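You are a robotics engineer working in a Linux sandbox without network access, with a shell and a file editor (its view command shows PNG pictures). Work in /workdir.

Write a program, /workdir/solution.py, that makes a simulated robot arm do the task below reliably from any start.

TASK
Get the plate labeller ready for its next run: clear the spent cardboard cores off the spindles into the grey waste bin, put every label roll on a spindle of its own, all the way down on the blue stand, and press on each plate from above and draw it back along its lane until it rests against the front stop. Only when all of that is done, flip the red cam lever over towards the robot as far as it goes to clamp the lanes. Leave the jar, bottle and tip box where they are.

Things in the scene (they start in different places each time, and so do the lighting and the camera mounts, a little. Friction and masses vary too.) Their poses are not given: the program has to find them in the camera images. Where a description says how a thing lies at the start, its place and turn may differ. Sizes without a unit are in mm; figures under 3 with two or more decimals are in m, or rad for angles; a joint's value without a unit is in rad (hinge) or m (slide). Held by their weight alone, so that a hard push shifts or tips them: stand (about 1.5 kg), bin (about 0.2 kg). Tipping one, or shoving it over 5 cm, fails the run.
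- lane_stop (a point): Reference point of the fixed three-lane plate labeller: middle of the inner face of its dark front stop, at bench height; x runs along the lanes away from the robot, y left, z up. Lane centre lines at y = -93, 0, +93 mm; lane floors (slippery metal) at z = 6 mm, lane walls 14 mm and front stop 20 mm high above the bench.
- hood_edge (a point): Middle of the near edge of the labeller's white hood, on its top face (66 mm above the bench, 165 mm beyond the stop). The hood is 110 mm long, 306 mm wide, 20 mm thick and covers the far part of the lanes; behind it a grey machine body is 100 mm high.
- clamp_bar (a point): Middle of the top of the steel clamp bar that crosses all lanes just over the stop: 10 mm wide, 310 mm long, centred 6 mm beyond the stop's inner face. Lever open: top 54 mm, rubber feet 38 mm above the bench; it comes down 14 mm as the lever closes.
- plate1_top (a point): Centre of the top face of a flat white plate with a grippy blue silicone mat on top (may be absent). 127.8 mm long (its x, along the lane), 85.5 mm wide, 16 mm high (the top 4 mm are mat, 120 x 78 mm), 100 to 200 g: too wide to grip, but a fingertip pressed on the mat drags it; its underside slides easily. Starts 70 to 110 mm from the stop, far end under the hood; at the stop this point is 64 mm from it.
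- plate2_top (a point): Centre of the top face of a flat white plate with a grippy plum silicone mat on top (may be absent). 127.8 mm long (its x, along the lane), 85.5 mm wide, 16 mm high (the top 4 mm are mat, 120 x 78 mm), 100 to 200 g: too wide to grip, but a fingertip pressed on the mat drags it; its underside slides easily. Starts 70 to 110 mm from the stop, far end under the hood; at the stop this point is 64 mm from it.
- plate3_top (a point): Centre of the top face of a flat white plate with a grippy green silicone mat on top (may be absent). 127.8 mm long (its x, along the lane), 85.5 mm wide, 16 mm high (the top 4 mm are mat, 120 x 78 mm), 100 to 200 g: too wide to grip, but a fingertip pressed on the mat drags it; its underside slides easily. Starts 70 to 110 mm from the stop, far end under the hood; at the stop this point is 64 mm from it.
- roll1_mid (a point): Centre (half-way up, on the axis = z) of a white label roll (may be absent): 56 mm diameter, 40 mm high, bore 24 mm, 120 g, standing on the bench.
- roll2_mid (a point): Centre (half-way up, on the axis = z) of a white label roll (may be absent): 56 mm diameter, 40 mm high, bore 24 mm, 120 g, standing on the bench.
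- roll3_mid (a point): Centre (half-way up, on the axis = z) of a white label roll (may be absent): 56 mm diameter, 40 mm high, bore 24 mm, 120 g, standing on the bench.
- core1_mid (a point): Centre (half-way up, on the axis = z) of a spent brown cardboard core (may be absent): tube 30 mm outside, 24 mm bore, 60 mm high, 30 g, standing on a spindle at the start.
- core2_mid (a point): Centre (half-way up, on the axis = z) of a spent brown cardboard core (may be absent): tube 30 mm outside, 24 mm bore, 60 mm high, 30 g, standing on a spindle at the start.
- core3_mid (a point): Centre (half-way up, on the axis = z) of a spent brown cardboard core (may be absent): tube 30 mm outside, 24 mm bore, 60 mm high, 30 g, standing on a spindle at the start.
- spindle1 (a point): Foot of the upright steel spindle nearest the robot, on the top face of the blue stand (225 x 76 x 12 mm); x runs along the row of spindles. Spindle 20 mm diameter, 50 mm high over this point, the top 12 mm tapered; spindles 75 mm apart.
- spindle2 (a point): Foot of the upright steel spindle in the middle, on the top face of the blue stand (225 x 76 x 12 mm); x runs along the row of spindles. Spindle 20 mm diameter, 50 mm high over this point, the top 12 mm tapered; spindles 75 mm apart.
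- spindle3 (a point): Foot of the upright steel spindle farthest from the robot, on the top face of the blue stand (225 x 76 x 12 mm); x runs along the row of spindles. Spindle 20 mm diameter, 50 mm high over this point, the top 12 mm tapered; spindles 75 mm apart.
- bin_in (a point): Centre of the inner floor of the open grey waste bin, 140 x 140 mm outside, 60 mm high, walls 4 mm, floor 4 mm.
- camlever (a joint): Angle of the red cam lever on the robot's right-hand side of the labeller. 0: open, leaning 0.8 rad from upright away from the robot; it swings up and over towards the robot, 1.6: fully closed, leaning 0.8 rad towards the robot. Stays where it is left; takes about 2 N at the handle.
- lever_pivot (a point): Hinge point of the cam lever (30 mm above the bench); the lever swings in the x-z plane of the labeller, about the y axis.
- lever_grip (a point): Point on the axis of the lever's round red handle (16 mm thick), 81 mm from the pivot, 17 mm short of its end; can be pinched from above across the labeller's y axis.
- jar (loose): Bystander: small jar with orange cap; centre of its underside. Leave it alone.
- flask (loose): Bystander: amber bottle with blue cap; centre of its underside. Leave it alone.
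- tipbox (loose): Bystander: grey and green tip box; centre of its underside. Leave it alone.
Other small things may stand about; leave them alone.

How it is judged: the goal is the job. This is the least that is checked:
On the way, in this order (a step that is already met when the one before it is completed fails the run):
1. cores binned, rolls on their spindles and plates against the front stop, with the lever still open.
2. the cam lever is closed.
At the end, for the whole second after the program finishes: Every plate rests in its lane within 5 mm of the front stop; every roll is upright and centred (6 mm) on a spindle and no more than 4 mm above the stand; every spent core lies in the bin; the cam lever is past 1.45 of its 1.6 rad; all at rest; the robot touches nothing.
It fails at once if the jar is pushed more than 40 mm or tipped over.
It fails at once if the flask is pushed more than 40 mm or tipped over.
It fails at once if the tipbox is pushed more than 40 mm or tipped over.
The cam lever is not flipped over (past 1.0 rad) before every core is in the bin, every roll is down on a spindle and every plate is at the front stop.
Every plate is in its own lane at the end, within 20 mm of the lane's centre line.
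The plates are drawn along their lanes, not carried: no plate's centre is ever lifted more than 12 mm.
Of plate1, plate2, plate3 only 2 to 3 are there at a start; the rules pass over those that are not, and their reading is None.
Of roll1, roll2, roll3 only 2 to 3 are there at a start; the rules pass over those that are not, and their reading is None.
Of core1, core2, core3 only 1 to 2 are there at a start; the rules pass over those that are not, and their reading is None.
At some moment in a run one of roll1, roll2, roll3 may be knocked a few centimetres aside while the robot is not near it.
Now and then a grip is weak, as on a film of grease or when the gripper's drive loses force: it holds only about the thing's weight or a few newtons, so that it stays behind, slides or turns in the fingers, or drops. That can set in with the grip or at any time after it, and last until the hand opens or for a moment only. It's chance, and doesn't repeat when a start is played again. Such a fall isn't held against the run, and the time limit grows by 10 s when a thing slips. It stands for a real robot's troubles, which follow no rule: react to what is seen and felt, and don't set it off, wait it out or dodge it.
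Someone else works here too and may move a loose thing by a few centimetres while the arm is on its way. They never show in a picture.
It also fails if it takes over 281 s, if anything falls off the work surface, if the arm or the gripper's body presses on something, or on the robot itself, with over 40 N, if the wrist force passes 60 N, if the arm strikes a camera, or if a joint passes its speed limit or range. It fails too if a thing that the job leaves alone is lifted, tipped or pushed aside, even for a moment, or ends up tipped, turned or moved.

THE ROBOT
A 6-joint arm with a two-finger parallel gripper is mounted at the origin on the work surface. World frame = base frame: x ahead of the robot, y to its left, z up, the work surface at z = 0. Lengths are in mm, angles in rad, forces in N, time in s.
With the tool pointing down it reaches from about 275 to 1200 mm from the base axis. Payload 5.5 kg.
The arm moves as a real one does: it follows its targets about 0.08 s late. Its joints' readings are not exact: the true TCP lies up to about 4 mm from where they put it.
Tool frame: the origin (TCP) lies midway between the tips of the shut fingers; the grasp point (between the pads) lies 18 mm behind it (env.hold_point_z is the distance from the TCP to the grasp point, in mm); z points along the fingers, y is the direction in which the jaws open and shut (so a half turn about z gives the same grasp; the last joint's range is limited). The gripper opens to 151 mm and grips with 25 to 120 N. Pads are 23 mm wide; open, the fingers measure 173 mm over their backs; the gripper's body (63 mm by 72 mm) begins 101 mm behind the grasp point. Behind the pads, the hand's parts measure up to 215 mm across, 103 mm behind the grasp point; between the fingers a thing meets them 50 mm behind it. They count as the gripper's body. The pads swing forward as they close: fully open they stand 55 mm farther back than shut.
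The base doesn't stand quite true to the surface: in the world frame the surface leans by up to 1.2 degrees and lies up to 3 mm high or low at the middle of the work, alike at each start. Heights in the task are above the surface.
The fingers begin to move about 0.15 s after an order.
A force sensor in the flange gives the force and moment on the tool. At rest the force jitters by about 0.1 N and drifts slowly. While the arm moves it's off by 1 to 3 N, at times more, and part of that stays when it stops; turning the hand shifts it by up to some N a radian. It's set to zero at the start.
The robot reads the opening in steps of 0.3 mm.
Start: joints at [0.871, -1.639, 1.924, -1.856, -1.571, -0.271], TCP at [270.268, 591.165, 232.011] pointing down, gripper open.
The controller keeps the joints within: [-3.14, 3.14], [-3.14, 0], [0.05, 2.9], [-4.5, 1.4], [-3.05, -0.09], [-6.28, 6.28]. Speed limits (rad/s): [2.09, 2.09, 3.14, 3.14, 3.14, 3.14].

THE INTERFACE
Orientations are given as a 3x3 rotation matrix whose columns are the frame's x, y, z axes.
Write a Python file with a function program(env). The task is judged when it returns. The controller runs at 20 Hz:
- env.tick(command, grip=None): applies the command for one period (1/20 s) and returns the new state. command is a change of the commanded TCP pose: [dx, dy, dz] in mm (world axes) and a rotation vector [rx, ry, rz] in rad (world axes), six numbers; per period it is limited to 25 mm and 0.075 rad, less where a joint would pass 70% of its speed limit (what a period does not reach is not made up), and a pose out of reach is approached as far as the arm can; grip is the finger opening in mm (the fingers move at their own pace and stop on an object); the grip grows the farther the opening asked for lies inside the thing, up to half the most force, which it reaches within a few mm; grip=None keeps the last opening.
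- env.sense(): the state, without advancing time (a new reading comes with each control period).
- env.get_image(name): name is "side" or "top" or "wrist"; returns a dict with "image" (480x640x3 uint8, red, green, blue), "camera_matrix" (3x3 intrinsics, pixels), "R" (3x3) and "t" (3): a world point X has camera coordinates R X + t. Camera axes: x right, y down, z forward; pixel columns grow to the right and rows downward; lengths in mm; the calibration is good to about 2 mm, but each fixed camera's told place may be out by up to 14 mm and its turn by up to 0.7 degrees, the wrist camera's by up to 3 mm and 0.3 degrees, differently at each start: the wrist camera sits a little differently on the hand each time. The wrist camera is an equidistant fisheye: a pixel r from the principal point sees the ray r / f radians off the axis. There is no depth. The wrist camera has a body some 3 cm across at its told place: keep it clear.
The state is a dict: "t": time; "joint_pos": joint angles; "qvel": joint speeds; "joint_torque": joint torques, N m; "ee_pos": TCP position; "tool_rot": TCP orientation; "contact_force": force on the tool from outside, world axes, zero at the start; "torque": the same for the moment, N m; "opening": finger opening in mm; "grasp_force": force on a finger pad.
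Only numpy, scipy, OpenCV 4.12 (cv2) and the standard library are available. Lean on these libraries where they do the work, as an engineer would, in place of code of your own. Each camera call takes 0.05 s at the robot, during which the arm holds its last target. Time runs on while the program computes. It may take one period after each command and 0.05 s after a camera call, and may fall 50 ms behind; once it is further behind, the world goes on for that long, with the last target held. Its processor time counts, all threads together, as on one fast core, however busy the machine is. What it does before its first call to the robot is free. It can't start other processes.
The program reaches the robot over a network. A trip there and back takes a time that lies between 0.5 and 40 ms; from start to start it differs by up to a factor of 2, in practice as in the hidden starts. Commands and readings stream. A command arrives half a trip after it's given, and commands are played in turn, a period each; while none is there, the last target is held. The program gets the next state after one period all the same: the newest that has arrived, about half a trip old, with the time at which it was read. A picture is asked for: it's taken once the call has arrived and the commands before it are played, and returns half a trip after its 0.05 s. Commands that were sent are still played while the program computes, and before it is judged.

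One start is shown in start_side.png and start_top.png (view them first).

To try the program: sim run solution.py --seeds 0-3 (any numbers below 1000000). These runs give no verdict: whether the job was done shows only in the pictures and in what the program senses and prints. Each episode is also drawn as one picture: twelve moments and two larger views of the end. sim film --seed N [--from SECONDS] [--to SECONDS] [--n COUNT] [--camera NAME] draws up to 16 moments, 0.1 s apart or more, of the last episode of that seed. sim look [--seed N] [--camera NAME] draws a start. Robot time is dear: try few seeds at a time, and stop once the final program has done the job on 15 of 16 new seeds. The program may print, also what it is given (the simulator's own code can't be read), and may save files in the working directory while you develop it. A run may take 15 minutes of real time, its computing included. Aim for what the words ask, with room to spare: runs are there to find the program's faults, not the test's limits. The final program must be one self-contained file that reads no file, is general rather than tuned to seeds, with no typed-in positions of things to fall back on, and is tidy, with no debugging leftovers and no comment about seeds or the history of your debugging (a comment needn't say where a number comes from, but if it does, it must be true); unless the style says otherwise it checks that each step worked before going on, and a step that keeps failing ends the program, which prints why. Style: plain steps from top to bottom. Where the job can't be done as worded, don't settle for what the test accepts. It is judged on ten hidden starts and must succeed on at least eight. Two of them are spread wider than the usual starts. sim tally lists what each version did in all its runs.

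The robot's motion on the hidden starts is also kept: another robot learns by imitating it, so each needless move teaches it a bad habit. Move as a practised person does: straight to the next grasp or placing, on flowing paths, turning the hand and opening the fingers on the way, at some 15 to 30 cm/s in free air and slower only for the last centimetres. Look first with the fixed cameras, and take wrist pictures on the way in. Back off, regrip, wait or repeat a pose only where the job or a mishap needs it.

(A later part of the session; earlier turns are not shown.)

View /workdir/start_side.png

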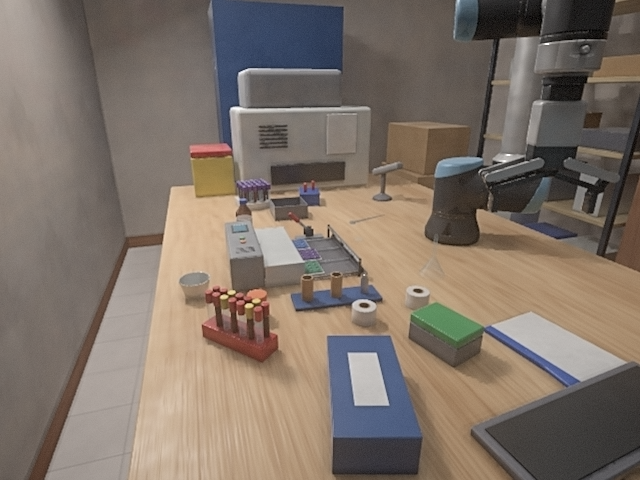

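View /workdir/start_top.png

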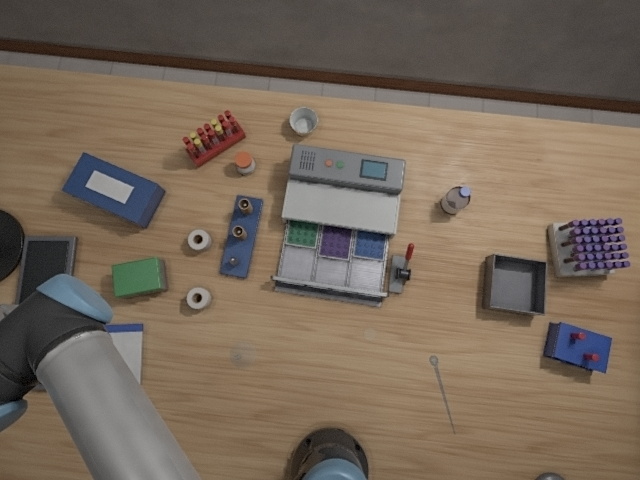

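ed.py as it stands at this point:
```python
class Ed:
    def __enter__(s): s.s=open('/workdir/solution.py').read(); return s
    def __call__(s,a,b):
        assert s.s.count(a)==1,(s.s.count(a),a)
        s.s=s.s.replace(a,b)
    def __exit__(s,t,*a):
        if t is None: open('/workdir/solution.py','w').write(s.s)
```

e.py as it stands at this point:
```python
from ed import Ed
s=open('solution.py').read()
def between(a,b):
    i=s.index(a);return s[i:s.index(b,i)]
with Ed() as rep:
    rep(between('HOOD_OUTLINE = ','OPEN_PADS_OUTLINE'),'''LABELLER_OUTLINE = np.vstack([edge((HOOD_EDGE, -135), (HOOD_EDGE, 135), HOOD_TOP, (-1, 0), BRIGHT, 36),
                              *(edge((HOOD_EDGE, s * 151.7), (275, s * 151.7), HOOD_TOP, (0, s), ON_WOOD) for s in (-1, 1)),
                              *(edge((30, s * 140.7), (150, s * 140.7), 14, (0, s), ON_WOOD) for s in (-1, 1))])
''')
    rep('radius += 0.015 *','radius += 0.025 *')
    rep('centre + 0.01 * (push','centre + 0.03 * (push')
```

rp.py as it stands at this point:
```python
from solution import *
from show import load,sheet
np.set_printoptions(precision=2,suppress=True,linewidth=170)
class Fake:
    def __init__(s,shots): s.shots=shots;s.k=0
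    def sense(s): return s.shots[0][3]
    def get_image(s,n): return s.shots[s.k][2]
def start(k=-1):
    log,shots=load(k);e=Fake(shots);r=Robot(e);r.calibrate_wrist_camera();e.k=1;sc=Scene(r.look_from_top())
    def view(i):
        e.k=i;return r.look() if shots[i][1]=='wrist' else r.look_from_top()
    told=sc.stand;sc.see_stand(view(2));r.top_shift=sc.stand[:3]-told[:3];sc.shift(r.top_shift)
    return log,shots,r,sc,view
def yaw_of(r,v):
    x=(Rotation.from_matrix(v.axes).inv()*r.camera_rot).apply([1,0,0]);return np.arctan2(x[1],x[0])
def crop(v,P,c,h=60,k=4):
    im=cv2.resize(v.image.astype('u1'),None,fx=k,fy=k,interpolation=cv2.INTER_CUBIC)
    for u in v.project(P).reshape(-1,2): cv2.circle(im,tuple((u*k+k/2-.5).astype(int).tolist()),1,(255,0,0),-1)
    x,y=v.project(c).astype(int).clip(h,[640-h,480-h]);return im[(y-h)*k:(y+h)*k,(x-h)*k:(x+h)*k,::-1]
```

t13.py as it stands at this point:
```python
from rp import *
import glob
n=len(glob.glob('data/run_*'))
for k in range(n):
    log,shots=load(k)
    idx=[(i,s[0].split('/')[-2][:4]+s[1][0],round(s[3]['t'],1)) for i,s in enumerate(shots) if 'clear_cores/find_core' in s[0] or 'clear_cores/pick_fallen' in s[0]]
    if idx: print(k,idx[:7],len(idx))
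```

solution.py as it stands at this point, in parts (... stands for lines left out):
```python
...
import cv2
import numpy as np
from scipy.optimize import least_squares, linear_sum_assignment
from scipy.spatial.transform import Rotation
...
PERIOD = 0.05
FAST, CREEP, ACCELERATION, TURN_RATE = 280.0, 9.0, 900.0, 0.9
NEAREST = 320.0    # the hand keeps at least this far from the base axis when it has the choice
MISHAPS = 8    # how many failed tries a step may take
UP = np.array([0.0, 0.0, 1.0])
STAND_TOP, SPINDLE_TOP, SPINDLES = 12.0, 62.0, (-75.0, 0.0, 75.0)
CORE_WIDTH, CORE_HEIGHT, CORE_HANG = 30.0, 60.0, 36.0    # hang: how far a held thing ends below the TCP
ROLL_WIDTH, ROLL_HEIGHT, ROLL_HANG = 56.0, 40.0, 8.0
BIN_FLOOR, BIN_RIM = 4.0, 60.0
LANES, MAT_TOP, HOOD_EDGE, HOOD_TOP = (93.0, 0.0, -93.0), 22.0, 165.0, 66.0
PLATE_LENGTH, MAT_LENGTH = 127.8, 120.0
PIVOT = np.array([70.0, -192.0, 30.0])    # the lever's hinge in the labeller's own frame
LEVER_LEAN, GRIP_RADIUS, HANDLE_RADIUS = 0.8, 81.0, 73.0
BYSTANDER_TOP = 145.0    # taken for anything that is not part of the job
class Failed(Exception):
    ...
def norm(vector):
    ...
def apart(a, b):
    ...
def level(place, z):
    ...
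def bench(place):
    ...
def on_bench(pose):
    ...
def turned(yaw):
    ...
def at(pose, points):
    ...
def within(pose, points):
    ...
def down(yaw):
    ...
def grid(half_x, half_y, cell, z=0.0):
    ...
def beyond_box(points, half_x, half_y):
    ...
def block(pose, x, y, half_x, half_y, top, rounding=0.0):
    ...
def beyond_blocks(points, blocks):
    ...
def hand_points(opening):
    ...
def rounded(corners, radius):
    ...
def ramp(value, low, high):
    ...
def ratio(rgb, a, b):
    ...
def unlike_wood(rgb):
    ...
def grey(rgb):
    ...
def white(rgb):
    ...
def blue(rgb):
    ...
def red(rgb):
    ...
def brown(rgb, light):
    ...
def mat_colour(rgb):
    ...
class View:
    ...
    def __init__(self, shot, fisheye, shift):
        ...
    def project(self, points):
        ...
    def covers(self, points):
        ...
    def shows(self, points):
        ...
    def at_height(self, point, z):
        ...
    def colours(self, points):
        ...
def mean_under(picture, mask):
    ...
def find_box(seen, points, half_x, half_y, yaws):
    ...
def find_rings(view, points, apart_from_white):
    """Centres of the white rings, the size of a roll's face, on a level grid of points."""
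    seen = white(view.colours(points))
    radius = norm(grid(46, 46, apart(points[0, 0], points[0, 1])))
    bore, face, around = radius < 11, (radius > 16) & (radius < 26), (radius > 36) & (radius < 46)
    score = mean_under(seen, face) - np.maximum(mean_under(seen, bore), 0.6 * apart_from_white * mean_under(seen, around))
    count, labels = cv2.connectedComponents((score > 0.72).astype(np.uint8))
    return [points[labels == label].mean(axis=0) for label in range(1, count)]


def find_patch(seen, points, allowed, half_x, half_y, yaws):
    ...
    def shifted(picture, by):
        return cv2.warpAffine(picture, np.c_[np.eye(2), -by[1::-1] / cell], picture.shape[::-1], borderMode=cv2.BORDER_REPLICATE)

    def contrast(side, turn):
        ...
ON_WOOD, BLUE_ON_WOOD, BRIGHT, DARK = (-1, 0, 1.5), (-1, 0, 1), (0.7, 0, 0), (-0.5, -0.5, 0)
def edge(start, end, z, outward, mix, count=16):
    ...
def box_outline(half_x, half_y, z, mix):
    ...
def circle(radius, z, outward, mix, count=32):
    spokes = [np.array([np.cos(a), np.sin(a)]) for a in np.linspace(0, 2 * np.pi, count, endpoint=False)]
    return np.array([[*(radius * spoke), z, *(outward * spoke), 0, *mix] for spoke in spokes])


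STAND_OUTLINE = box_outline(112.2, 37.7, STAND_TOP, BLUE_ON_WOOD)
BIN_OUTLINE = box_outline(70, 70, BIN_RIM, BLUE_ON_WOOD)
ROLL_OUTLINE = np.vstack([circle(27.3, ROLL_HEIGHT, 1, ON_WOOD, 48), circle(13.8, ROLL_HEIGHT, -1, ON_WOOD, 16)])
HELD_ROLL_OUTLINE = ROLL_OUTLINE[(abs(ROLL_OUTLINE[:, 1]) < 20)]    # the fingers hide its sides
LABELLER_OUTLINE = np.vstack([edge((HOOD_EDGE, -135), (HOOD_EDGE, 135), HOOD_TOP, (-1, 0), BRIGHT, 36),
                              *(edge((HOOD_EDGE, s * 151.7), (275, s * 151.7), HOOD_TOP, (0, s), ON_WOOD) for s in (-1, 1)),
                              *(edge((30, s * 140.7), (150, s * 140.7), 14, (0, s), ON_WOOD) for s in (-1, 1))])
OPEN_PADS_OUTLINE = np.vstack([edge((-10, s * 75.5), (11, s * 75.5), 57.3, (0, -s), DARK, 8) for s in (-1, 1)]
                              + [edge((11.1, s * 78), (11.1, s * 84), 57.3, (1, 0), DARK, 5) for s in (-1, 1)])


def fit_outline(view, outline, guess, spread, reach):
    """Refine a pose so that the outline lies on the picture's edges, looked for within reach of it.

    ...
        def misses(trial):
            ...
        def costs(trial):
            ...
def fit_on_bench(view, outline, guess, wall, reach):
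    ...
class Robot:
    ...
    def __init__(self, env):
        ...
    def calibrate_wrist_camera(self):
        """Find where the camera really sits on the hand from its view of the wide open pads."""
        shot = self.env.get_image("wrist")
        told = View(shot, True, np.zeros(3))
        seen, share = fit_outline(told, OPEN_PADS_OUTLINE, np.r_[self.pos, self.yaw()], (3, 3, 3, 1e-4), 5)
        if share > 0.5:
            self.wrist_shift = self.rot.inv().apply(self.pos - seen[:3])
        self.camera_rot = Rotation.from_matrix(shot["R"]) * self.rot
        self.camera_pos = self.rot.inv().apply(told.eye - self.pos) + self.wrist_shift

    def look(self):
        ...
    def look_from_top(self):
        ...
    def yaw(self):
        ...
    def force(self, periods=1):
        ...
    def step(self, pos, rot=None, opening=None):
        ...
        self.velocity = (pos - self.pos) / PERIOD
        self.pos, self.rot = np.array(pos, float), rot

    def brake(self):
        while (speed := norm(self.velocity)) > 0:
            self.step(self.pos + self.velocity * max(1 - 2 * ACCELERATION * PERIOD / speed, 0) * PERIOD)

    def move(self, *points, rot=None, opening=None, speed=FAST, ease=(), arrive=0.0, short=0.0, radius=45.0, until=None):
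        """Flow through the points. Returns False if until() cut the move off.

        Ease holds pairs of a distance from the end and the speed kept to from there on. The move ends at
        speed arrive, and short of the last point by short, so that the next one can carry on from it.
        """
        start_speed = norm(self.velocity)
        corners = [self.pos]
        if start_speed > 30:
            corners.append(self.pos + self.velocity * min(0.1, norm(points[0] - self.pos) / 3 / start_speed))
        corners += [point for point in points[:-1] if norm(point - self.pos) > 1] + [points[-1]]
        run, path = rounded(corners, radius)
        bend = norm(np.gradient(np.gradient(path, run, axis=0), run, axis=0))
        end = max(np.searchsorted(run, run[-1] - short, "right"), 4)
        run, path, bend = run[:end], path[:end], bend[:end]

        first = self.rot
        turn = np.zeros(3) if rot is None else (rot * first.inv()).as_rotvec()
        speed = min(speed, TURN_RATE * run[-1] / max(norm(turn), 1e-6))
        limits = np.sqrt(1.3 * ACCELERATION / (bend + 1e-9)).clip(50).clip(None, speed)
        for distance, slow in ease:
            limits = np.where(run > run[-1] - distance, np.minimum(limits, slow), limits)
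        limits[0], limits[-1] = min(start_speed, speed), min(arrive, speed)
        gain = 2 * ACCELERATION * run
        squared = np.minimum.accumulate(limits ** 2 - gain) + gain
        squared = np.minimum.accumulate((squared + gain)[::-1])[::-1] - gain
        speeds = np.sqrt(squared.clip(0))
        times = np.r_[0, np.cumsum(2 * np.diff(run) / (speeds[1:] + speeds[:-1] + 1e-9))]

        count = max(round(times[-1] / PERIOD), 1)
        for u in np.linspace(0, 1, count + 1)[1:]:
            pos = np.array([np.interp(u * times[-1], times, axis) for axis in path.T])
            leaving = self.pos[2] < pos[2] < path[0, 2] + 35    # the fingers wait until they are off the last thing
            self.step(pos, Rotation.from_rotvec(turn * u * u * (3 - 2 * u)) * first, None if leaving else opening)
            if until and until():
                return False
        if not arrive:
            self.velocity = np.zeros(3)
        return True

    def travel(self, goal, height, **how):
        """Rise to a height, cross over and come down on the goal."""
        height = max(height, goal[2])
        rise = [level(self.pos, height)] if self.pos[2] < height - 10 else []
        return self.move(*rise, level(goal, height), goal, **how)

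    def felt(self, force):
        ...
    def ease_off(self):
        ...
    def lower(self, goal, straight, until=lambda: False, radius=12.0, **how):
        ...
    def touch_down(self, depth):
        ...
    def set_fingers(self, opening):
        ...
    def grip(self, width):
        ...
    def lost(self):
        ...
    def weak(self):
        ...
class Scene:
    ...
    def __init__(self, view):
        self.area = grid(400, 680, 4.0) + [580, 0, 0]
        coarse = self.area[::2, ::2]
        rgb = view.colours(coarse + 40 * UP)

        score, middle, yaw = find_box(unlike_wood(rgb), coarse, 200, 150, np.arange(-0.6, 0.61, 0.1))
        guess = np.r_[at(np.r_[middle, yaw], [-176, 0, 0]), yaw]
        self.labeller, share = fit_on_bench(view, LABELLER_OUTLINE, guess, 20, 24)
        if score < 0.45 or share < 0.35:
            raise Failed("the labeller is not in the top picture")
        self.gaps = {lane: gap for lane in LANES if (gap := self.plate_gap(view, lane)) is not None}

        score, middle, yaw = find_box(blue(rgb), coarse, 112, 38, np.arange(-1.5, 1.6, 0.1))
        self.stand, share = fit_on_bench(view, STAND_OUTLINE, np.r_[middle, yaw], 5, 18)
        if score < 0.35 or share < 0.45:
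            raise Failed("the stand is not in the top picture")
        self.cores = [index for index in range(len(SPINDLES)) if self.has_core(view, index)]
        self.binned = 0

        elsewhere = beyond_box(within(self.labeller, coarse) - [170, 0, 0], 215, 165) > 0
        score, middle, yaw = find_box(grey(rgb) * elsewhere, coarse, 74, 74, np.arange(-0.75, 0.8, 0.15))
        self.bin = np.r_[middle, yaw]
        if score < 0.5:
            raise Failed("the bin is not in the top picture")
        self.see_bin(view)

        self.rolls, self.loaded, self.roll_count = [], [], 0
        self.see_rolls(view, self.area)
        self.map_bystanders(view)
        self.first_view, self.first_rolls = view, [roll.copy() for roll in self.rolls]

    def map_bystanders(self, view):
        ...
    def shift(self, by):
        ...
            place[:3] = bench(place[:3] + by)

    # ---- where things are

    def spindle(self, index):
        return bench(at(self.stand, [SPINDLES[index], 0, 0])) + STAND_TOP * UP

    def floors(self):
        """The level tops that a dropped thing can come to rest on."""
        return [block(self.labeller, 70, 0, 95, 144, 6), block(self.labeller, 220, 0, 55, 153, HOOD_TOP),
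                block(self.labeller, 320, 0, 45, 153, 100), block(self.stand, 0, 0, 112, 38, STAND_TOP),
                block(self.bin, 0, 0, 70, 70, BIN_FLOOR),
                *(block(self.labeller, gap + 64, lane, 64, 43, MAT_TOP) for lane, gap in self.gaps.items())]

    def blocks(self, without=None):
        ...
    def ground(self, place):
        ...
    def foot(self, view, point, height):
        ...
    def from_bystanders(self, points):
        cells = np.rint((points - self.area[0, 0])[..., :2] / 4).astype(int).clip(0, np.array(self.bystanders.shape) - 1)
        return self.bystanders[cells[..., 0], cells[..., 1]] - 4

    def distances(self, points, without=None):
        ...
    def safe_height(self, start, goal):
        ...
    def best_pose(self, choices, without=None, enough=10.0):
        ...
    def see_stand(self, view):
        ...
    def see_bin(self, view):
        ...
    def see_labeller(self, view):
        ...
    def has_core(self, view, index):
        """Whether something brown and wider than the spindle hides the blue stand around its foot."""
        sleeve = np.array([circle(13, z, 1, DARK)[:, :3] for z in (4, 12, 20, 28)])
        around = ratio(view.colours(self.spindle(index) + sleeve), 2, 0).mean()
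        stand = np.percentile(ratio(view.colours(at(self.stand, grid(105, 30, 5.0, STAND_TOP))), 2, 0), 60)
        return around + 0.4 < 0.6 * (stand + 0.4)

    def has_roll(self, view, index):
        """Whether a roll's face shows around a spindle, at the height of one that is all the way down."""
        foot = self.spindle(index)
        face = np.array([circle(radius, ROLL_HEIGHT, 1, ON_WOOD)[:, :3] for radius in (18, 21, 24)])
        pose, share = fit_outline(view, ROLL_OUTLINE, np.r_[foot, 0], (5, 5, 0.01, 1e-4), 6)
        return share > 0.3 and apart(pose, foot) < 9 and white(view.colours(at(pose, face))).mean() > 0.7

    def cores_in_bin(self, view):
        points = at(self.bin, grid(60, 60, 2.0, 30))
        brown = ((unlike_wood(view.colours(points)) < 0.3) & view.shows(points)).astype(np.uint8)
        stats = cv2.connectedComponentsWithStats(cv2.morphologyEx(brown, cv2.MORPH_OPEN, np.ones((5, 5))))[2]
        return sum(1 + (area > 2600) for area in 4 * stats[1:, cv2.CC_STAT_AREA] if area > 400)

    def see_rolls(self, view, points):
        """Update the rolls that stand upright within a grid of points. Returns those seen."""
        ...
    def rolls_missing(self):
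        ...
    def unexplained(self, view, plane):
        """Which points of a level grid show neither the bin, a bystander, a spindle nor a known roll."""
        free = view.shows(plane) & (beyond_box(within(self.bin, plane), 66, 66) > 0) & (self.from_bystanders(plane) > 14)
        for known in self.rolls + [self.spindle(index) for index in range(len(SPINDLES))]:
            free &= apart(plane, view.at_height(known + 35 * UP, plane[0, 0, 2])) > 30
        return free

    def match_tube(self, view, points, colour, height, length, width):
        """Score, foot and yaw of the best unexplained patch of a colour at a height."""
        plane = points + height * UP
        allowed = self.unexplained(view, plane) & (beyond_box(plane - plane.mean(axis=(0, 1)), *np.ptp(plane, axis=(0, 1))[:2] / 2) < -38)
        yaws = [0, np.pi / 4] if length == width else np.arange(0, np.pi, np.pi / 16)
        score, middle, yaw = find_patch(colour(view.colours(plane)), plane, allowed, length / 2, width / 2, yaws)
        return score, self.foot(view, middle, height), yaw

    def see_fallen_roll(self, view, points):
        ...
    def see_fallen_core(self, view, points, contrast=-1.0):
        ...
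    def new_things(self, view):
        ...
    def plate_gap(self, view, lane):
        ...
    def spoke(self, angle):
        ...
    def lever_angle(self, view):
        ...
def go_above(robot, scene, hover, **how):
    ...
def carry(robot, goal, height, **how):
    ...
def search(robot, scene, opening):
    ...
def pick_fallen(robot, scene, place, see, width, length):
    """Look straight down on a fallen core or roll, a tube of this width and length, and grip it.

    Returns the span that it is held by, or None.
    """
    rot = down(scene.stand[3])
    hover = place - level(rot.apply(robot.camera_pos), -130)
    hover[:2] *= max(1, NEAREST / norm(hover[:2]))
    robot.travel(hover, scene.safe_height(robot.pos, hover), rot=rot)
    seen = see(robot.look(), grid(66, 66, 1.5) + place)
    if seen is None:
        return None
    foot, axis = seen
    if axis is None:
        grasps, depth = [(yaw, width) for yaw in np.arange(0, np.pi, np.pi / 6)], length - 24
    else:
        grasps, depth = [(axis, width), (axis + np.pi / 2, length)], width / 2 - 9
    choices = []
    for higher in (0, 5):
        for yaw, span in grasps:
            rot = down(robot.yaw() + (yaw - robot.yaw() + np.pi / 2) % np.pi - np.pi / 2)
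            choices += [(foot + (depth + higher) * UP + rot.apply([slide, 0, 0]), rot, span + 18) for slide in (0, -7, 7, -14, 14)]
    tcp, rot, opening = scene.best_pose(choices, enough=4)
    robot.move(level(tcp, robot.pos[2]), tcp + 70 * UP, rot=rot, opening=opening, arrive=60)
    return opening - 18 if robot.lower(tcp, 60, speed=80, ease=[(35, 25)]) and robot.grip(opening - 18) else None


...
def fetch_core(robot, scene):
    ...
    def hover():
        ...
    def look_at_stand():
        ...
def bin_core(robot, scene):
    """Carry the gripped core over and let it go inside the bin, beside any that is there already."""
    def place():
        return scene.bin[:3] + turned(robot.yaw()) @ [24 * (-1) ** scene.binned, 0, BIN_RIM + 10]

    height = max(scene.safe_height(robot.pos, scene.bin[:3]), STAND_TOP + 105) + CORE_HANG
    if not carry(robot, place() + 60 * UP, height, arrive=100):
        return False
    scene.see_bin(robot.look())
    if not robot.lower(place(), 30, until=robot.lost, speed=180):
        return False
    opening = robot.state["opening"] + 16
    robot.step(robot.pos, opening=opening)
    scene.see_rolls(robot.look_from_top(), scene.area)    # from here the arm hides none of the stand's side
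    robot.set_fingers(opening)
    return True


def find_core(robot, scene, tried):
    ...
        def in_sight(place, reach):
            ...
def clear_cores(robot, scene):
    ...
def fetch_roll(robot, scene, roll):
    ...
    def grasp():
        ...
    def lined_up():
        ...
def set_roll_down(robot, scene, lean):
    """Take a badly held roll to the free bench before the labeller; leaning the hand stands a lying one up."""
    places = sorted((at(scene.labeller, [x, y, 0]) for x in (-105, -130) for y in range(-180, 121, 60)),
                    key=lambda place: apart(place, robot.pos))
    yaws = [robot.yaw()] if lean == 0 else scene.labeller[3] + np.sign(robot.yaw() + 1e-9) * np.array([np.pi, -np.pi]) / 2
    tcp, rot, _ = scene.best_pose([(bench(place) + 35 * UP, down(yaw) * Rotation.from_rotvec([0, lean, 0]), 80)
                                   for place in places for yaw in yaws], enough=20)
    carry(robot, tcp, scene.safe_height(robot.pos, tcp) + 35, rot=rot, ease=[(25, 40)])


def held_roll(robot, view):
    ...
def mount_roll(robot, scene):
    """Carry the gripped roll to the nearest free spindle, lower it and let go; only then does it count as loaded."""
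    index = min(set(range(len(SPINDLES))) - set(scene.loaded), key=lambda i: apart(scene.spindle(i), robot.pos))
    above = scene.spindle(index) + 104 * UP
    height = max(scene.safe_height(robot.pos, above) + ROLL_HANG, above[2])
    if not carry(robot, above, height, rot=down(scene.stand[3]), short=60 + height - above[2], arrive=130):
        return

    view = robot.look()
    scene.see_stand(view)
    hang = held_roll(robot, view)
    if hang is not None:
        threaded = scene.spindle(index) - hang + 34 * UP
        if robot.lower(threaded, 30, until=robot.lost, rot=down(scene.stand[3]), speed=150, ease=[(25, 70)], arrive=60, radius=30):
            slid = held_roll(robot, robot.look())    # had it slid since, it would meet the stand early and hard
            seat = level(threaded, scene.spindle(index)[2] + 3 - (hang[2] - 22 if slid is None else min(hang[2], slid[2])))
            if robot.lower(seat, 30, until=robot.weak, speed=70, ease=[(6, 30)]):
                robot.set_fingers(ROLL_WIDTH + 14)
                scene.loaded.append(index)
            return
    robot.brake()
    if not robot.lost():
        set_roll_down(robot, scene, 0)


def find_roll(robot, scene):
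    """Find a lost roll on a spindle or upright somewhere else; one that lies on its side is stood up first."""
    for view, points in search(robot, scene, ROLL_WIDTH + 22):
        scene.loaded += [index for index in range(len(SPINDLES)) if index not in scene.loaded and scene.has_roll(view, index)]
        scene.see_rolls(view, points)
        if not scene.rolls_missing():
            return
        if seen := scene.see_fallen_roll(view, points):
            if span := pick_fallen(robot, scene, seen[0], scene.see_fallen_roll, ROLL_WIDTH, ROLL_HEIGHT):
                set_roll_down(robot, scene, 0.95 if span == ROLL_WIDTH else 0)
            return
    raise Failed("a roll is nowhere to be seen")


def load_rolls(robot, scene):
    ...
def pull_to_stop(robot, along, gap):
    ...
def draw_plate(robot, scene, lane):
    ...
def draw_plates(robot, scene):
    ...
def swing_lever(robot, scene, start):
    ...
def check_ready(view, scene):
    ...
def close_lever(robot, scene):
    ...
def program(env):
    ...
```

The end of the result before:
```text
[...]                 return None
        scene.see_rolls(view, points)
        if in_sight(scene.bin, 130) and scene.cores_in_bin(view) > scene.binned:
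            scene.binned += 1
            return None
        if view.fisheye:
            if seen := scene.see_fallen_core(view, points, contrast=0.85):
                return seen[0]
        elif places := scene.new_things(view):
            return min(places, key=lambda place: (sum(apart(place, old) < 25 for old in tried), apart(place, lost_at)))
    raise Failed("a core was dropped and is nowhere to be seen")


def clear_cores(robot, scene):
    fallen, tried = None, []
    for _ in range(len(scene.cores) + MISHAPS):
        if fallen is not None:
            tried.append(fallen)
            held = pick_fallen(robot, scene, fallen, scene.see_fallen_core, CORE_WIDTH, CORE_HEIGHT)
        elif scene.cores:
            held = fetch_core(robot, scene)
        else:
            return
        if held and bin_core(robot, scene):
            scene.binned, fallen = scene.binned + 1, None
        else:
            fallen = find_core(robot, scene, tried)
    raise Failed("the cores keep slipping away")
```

```bash
cd /workdir && cat > e.py <<'E'
from ed import Ed
s=open('solution.py').read()
def between(a,b):
    i=s.index(a);return s[i:s.index(b,i)]
with Ed() as rep:
    rep('''        """Rise to a height, cross over and come down on the goal."""
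        height = max(height, goal[2])
        rise = [level(self.pos, height)] if self.pos[2] < height - 10 else []
        return self.move(*rise, level(goal, height), goal, **how)
''','''        """Rise to a height, cross over, round the base if need be, and come down on the goal."""
        height = max(height, goal[2])
        corners = [level(self.pos, height)] if self.pos[2] < height - 10 else []
        line = np.linspace(self.pos[:2], goal[:2], 30)
        reach = norm(line)
        if reach.min() < min(NEAREST, reach[0], reach[-1]) - 15:
            corners.append(level(line[reach.argmin()] * NEAREST / reach.min(), height))
        return self.move(*corners, level(goal, height), goal, **how)
''')
    rep('''        self.cores = [index for index in range(len(SPINDLES)) if self.has_core(view, index)]
        self.binned = 0
''','''        self.cores, self.binned = self.seen_cores(view), 0
''')
    rep('''        self.see_rolls(view, self.area)
        self.map_bystanders(view)
''','''        self.see_rolls(view, self.area)
        if not (self.cores and self.rolls):
            raise Failed("the top picture shows no core or no roll")
        self.map_bystanders(view)
''')
    rep('''    def has_roll(self''','''    def seen_cores(self, view):
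        return [index for index in range(len(SPINDLES)) if self.has_core(view, index)]

    def has_roll(self''')
    rep('''    scene.see_rolls(robot.look_from_top(), scene.area)    # from here the arm hides none of the stand's side
''','''    view = robot.look_from_top()    # from here the arm hides none of the stand's side
    scene.cores = scene.seen_cores(view)
    scene.see_rolls(view, scene.area)
''')
    rep('BIN_RIM + 10]','BIN_RIM + 12]')
    rep('''    score = mean_under(seen, face) - np.maximum(mean_under(seen, bore), 0.6 * apart_from_white * mean_under(seen, around))
''','''    against = np.maximum(mean_under(seen, bore), 0.6 * apart_from_white * mean_under(seen, around))
    score = mean_under(seen, face) - against
''')
    rep('''        return cv2.warpAffine(picture, np.c_[np.eye(2), -by[1::-1] / cell], picture.shape[::-1], borderMode=cv2.BORDER_REPLICATE)
''','''        slide = np.c_[np.eye(2), -by[1::-1] / cell]
        return cv2.warpAffine(picture, slide, picture.shape[::-1], borderMode=cv2.BORDER_REPLICATE)
''')
    rep(between('LABELLER_OUTLINE = ','OPEN_PADS_OUTLINE'),'''LABELLER_OUTLINE = np.vstack([    # the hood's near edge, its two sides, and the outer walls of the lanes
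    edge((HOOD_EDGE, -135), (HOOD_EDGE, 135), HOOD_TOP, (-1, 0), BRIGHT, 36),
    *(edge((HOOD_EDGE, s * 151.7), (275, s * 151.7), HOOD_TOP, (0, s), ON_WOOD) for s in (-1, 1)),
    *(edge((30, s * 140.7), (150, s * 140.7), 14, (0, s), ON_WOOD) for s in (-1, 1))])
''')
    rep('''ease=(), arrive=0.0, short=0.0, radius=45.0, until=None):''','''ease=(), arrive=0.0, short=0.0, radius=45.0,
             until=None):''')
    rep('''        cells = np.rint((points - self.area[0, 0])[..., :2] / 4).astype(int).clip(0, np.array(self.bystanders.shape) - 1)
''','''        cells = np.rint((points - self.area[0, 0])[..., :2] / 4).astype(int)
        cells = cells.clip(0, np.array(self.bystanders.shape) - 1)
''')
    rep('''        free = view.shows(plane) & (beyond_box(within(self.bin, plane), 66, 66) > 0) & (self.from_bystanders(plane) > 14)
''','''        free = view.shows(plane) & (self.from_bystanders(plane) > 14)
        free &= beyond_box(within(self.bin, plane), 66, 66) > 0
''')
    rep('''        allowed = self.unexplained(view, plane) & (beyond_box(plane - plane.mean(axis=(0, 1)), *np.ptp(plane, axis=(0, 1))[:2] / 2) < -38)
''','''        inner = beyond_box(plane - plane.mean(axis=(0, 1)), *np.ptp(plane, axis=(0, 1))[:2] / 2) < -38
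        allowed = inner & self.unexplained(view, plane)
''')
    rep('''rot, span + 18) for slide in (0, -7, 7, -14, 14)]''','''rot, span + 18)
                        for slide in (0, -7, 7, -14, 14)]''')
    rep('''    yaws = [robot.yaw()] if lean == 0 else scene.labeller[3] + np.sign(robot.yaw() + 1e-9) * np.array([np.pi, -np.pi]) / 2
''','''    quarter = np.copysign(np.pi / 2, robot.yaw())
    yaws = [scene.labeller[3] + quarter, scene.labeller[3] - quarter] if lean else [robot.yaw()]
''')
    rep('''        if robot.lower(threaded, 30, until=robot.lost, rot=down(scene.stand[3]), speed=150, ease=[(25, 70)], arrive=60, radius=30):
''','''        if robot.lower(threaded, 30, until=robot.lost, radius=30, rot=down(scene.stand[3]),
                       speed=150, ease=[(25, 70)], arrive=60):
''')
    rep('''            seat = level(threaded, scene.spindle(index)[2] + 3 - (hang[2] - 22 if slid is None else min(hang[2], slid[2])))
''','''            lowest = hang[2] - 22 if slid is None else min(hang[2], slid[2])
            seat = level(threaded, scene.spindle(index)[2] + 3 - lowest)
''')
    rep('''        scene.loaded += [index for index in range(len(SPINDLES)) if index not in scene.loaded and scene.has_roll(view, index)]
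''','''        scene.loaded += [index for index in scene.free_spindles() if scene.has_roll(view, index)]
''')
    rep('''    index = min(set(range(len(SPINDLES))) - set(scene.loaded), key=''','''    index = min(scene.free_spindles(), key=''')
    rep('''    def floors(self):''','''    def free_spindles(self):
        return [index for index in range(len(SPINDLES)) if index not in self.loaded]

    def floors(self):''')
    rep(between('        brown = ((unlike','        return sum(1 +'),'''        card = ((unlike_wood(view.colours(points)) < 0.3) & view.shows(points)).astype(np.uint8)
        stats = cv2.connectedComponentsWithStats(cv2.morphologyEx(card, cv2.MORPH_OPEN, np.ones((5, 5))))[2]
''')
    rep('''    def cores_in_bin(self, view):
''','''    def cores_in_bin(self, view):
        """How many cores show in the bin; a large brown patch counts as two."""
''')
E
python3 e.py; awk 'length>120{print FNR": "$0}' solution.py; cat > t38.py <<'E'
from rp import *
import glob
def val(sc,v,i):
    sleeve=np.array([circle(13,z,1,DARK)[:,:3] for z in(4,12,20,28)])
    a=ratio(v.colours(sc.spindle(i)+sleeve),2,0).mean();s=np.percentile(ratio(v.colours(at(sc.stand,grid(105,30,5.,12))),2,0),60)
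    return (a+.4)/(s+.4)
for k in [5,6,16,18,19,22,23]+list(range(24,len(glob.glob('data/run_*')))):
    log,shots,r,sc,view=start(k)
    print(k,sc.cores,np.array([val(sc,sc.first_view,j) for j in range(3)]),*[np.array([val(sc,view(i),j) for j in range(3)]) for i,s in enumerate(shots) if s[0].endswith('bin_core/look_from_top')])
E
python3 t38.py; sed -n '/step 2: the rolls/,$p' solution.py
```

```text
5 [0, 1] [0.36 0.37 0.86]
6 [0] [0.33 0.86 0.88]
16 [0] [0.27 0.91 0.91] [0.87 0.91 0.9 ]
18 [0, 1] [0.27 0.27 0.79] [0.79 0.28 0.75] [0.76 0.81 0.76]
19 [1, 2] [0.83 0.28 0.27] [0.83 0.87 0.27] [0.83 0.88 0.79]
22 [0, 2] [0.26 0.89 0.24] [0.79 0.88 0.24] [0.78 0.88 0.78]
23 [0, 2] [0.26 0.87 0.24] [0.82 0.84 0.22] [0.81 0.83 0.81]
24 [1] [0.81 0.34 0.85] [0.8  0.83 0.83]
25 [1, 2] [0.92 0.34 0.35] [0.89 0.88 0.35] [0.87 0.88 0.84]
26 [0, 2] [0.28 0.86 0.21] [0.82 0.87 0.22] [0.82 0.86 0.8 ]
27 [0, 1] [0.3  0.29 0.88] [0.86 0.29 0.88] [0.84 0.83 0.88]
28 [2] [0.82 0.9  0.32] [0.8  0.89 0.79]
29 [0, 1] [0.29 0.32 0.84] [0.84 0.32 0.82] [0.83 0.83 0.82]
30 [1] [0.87 0.24 0.84] [0.86 0.87 0.84]
31 [0, 1] [0.37 0.32 0.88] [0.87 0.32 0.86] [0.85 0.83 0.84]
32 [1] [0.8  0.26 0.83] [0.79 0.92 0.84]
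33 [1] [0.84 0.24 0.83] [0.83 0.9  0.84]
34 [0, 1] [0.32 0.34 0.88] [0.84 0.34 0.86] [0.83 0.89 0.84]
35 [0, 2] [0.29 0.84 0.29] [0.77 0.83 0.29] [0.76 0.83 0.77]
36 [0] [0.31 0.87 0.9 ] [0.8  0.86 0.89]
37 [0, 1] [0.26 0.25 0.83] [0.81 0.26 0.81] [0.8  0.87 0.8 ]
# ---------------------------------------------------------------- step 2: the rolls

def fetch_roll(robot, scene, roll):
    """Come down round a roll, wherever it now stands, and grip it."""
    def grasp():
        yaws = scene.stand[3] + np.radians(sorted(range(-90, 91, 15), key=abs))
        return scene.best_pose([(scene.ground(roll) + (ROLL_HANG + higher) * UP, down(yaw), ROLL_WIDTH + spare)
                                for higher, spare in ((0, 22), (0, 12), (8, 12)) for yaw in yaws], roll, 8)

    def lined_up():
        return apart(robot.pos, tcp) < 12 and (rot * robot.rot.inv()).magnitude() < 0.3

    tcp, rot, opening = grasp()
    for _ in range(3):
        if not lined_up():
            go_above(robot, scene, tcp + 75 * UP, rot=rot, opening=opening)
        seen = any(other is roll for other in scene.see_rolls(robot.look(), grid(130, 130, 2.5) + bench(roll)))
        if not seen:
            break
        tcp, rot, opening = grasp()
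        if lined_up():
            break
    scene.rolls = [other for other in scene.rolls if other is not roll]
    if not (seen and lined_up()):
        robot.brake()
        return False
    return robot.lower(tcp, 30, rot=rot, opening=opening, speed=150, ease=[(30, 100)]) and robot.grip(ROLL_WIDTH)


def set_roll_down(robot, scene, lean):
    """Take a badly held roll to the free bench before the labeller; leaning the hand stands a lying one up."""
    places = sorted((at(scene.labeller, [x, y, 0]) for x in (-105, -130) for y in range(-180, 121, 60)),
                    key=lambda place: apart(place, robot.pos))
    quarter = np.copysign(np.pi / 2, robot.yaw())
    yaws = [scene.labeller[3] + quarter, scene.labeller[3] - quarter] if lean else [robot.yaw()]
    tcp, rot, _ = scene.best_pose([(bench(place) + 35 * UP, down(yaw) * Rotation.from_rotvec([0, lean, 0]), 80)
                                   for place in places for yaw in yaws], enough=20)
    carry(robot, tcp, scene.safe_height(robot.pos, tcp) + 35, rot=rot, ease=[(25, 40)])


def held_roll(robot, view):
    """Where the foot of the gripped roll is, from the TCP, or None if it does not hang upright."""
    for slid in (0, 8, 16, 24):
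        guess = np.r_[view.tcp - (ROLL_HANG + slid) * UP, robot.yaw()]
        pose, share = fit_outline(view, HELD_ROLL_OUTLINE, guess, (3, 3, 3, 1e-4), 6)
        if share > 0.45:    # a roll can slide down in the fingers, but not up
            face = pose[:3] + ROLL_HEIGHT * UP
            face = view.at_height(face, min(face[2], view.tcp[2] - ROLL_HANG + ROLL_HEIGHT))
            return face - ROLL_HEIGHT * UP - view.tcp
    return None


def mount_roll(robot, scene):
    """Carry the gripped roll to the nearest free spindle, lower it and let go; only then does it count as loaded."""
    index = min(scene.free_spindles(), key=lambda i: apart(scene.spindle(i), robot.pos))
    above = scene.spindle(index) + 104 * UP
    height = max(scene.safe_height(robot.pos, above) + ROLL_HANG, above[2])
    if not carry(robot, above, height, rot=down(scene.stand[3]), short=60 + height - above[2], arrive=130):
        return

    view = robot.look()
    scene.see_stand(view)
    hang = held_roll(robot, view)
    if hang is not None:
        threaded = scene.spindle(index) - hang + 34 * UP
        if robot.lower(threaded, 30, until=robot.lost, radius=30, rot=down(scene.stand[3]),
                       speed=150, ease=[(25, 70)], arrive=60):
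            slid = held_roll(robot, robot.look())    # had it slid since, it would meet the stand early and hard
            lowest = hang[2] - 22 if slid is None else min(hang[2], slid[2])
            seat = level(threaded, scene.spindle(index)[2] + 3 - lowest)
            if robot.lower(seat, 30, until=robot.weak, speed=70, ease=[(6, 30)]):
                robot.set_fingers(ROLL_WIDTH + 14)
                scene.loaded.append(index)
            return
    robot.brake()
    if not robot.lost():
        set_roll_down(robot, scene, 0)


def find_roll(robot, scene):
    """Find a lost roll on a spindle or upright somewhere else; one that lies on its side is stood up first."""
    for view, points in search(robot, scene, ROLL_WIDTH + 22):
        scene.loaded += [index for index in scene.free_spindles() if scene.has_roll(view, index)]
        scene.see_rolls(view, points)
        if not scene.rolls_missing():
            return
        if seen := scene.see_fallen_roll(view, points):
            if span := pick_fallen(robot, scene, seen[0], scene.see_fallen_roll, ROLL_WIDTH, ROLL_HEIGHT):
                set_roll_down(robot, scene, 0.95 if span == ROLL_WIDTH else 0)
            return
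    raise Failed("a roll is nowhere to be seen")


def load_rolls(robot, scene):
    for _ in range(len(scene.rolls) + 2 * MISHAPS):    # a mishap takes two rounds: the failed try and the search
        if scene.rolls_missing():
            find_roll(robot, scene)
        elif not scene.rolls:
            return
        elif fetch_roll(robot, scene, min(scene.rolls, key=lambda roll: apart(roll, robot.pos))):
            mount_roll(robot, scene)
    raise Failed("the rolls keep slipping away")


# ---------------------------------------------------------------- step 3: the plates

def pull_to_stop(robot, along, gap):
    """Keep pressing down with about 10 N and move back along the lane until the front stop is felt."""
    rest = np.median(robot.forces[-8:-3], axis=0)
    speed, pulls = 0.0, []
    for _ in range(120):
        push = robot.force() - rest
        pulls.append(push @ along)
        if gap < -5 or gap < 1 and len(pulls) > 5 and pulls[-1] > np.median(pulls[-12:]) + 2.5:
            break
        speed = min(speed + 30, 140, 20 + 5 * max(gap, 0)) if push[2] > 5 else speed / 2
        robot.step(robot.pos - along * speed * PERIOD + np.clip(0.015 * (push[2] - 10), -0.2, 1) * UP)
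        gap -= speed * PERIOD
    robot.step(robot.pos)


def draw_plate(robot, scene, lane):
    """Put the shut fingers on a plate's mat, draw it to the front stop and lift off."""
    gap = scene.gaps[lane]
    inset = min((HOOD_EDGE + 10 - gap) / 2, 42)    # keeps the fingers clear of the hood and, later, of the clamp bar
    spot = bench(at(scene.labeller, [gap + inset, lane, 0])) + MAT_TOP * UP
    if (robot.lower(spot + 3 * UP, 10, rot=down(scene.labeller[3]), speed=220, ease=[(4, 40)], arrive=CREEP)
            and robot.touch_down(10)):
        pull_to_stop(robot, turned(scene.labeller[3])[:, 0], gap)
    robot.move(level(robot.pos, max(robot.pos[2], spot[2]) + 20), arrive=80)


def draw_plates(robot, scene):
    hover = at(scene.labeller, [80, max(scene.gaps, default=0), MAT_TOP + 85])
    robot.travel(hover, hover[2] + 15, rot=down(scene.labeller[3]), opening=0, arrive=120)
    view = robot.look()
    scene.see_labeller(view)
    unchecked = LANES
    for _ in range(len(LANES) + MISHAPS):
        scene.gaps.update({lane: gap for lane in unchecked if (gap := scene.plate_gap(view, lane)) is not None})
        waiting = [lane for lane, gap in scene.gaps.items() if gap > 2.5]
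        if not waiting:
            return
        draw_plate(robot, scene, max(waiting))
        view, unchecked = robot.look(), [max(waiting)]
    raise Failed("a plate will not come to the front stop")


# ---------------------------------------------------------------- step 4: the lever

def swing_lever(robot, scene, start):
    """Pinch the handle and take it along its arc, yielding to side forces, until the end stop is felt."""
    centre = at(scene.labeller, PIVOT) - 12 * UP    # the handle sits that far up the pads
    if not robot.lower(centre + GRIP_RADIUS * scene.spoke(start), 35, speed=130):
        return
    robot.step(robot.pos, opening=13)
    robot.step(robot.pos)
    rest = robot.force()
    robot.set_fingers(13)

    sideways = turned(scene.labeller[3])[:, 1]
    angle, radius, pulls = start, GRIP_RADIUS, []
    while angle < 1.72:
        push = robot.force() - rest
        pulls.append(push @ scene.spoke(angle - np.pi / 2))
        if pulls[-1] > 22 or angle > 1.5 and pulls[-1] > np.median(pulls[-10:]) + 5:
            break
        angle += min(0.07, 0.015 + 0.4 * (angle - start), max(0.009, 0.3 * (1.56 - angle)))
        radius += 0.025 * push @ scene.spoke(angle)
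        centre = centre + 0.03 * (push @ sideways) * sideways
        robot.step(centre + radius * scene.spoke(angle))
    robot.set_fingers(34)


def check_ready(view, scene):
    """The lever may only close on a finished job: see from the top that every roll is on its spindle."""
    scene.see_rolls(view, scene.area)
    if scene.rolls or not all(scene.has_roll(view, index) for index in scene.loaded):
        raise Failed("a roll is off its spindle, so the lever stays open")


def close_lever(robot, scene):
    hover = at(scene.labeller, PIVOT + [50, 0, 112])
    robot.travel(hover, hover[2] + 10, opening=36, arrive=40)
    angle = scene.lever_angle(robot.look())
    check_ready(robot.look_from_top(), scene)
    for _ in range(MISHAPS):
        swing_lever(robot, scene, angle)
        robot.move(level(robot.pos, hover[2]))
        angle = scene.lever_angle(robot.look())
        if angle > 1.52:
            return
    raise Failed("the lever will not close")


def program(env):
    robot = Robot(env)
    try:
        robot.calibrate_wrist_camera()
        scene = Scene(robot.look_from_top())
        clear_cores(robot, scene)
        load_rolls(robot, scene)
        draw_plates(robot, scene)
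        close_lever(robot, scene)
        print("Done: cores binned, rolls loaded, plates at the stop, lever closed")
    except Failed as why:
        robot.brake()
        print("Stopped:", why)
```

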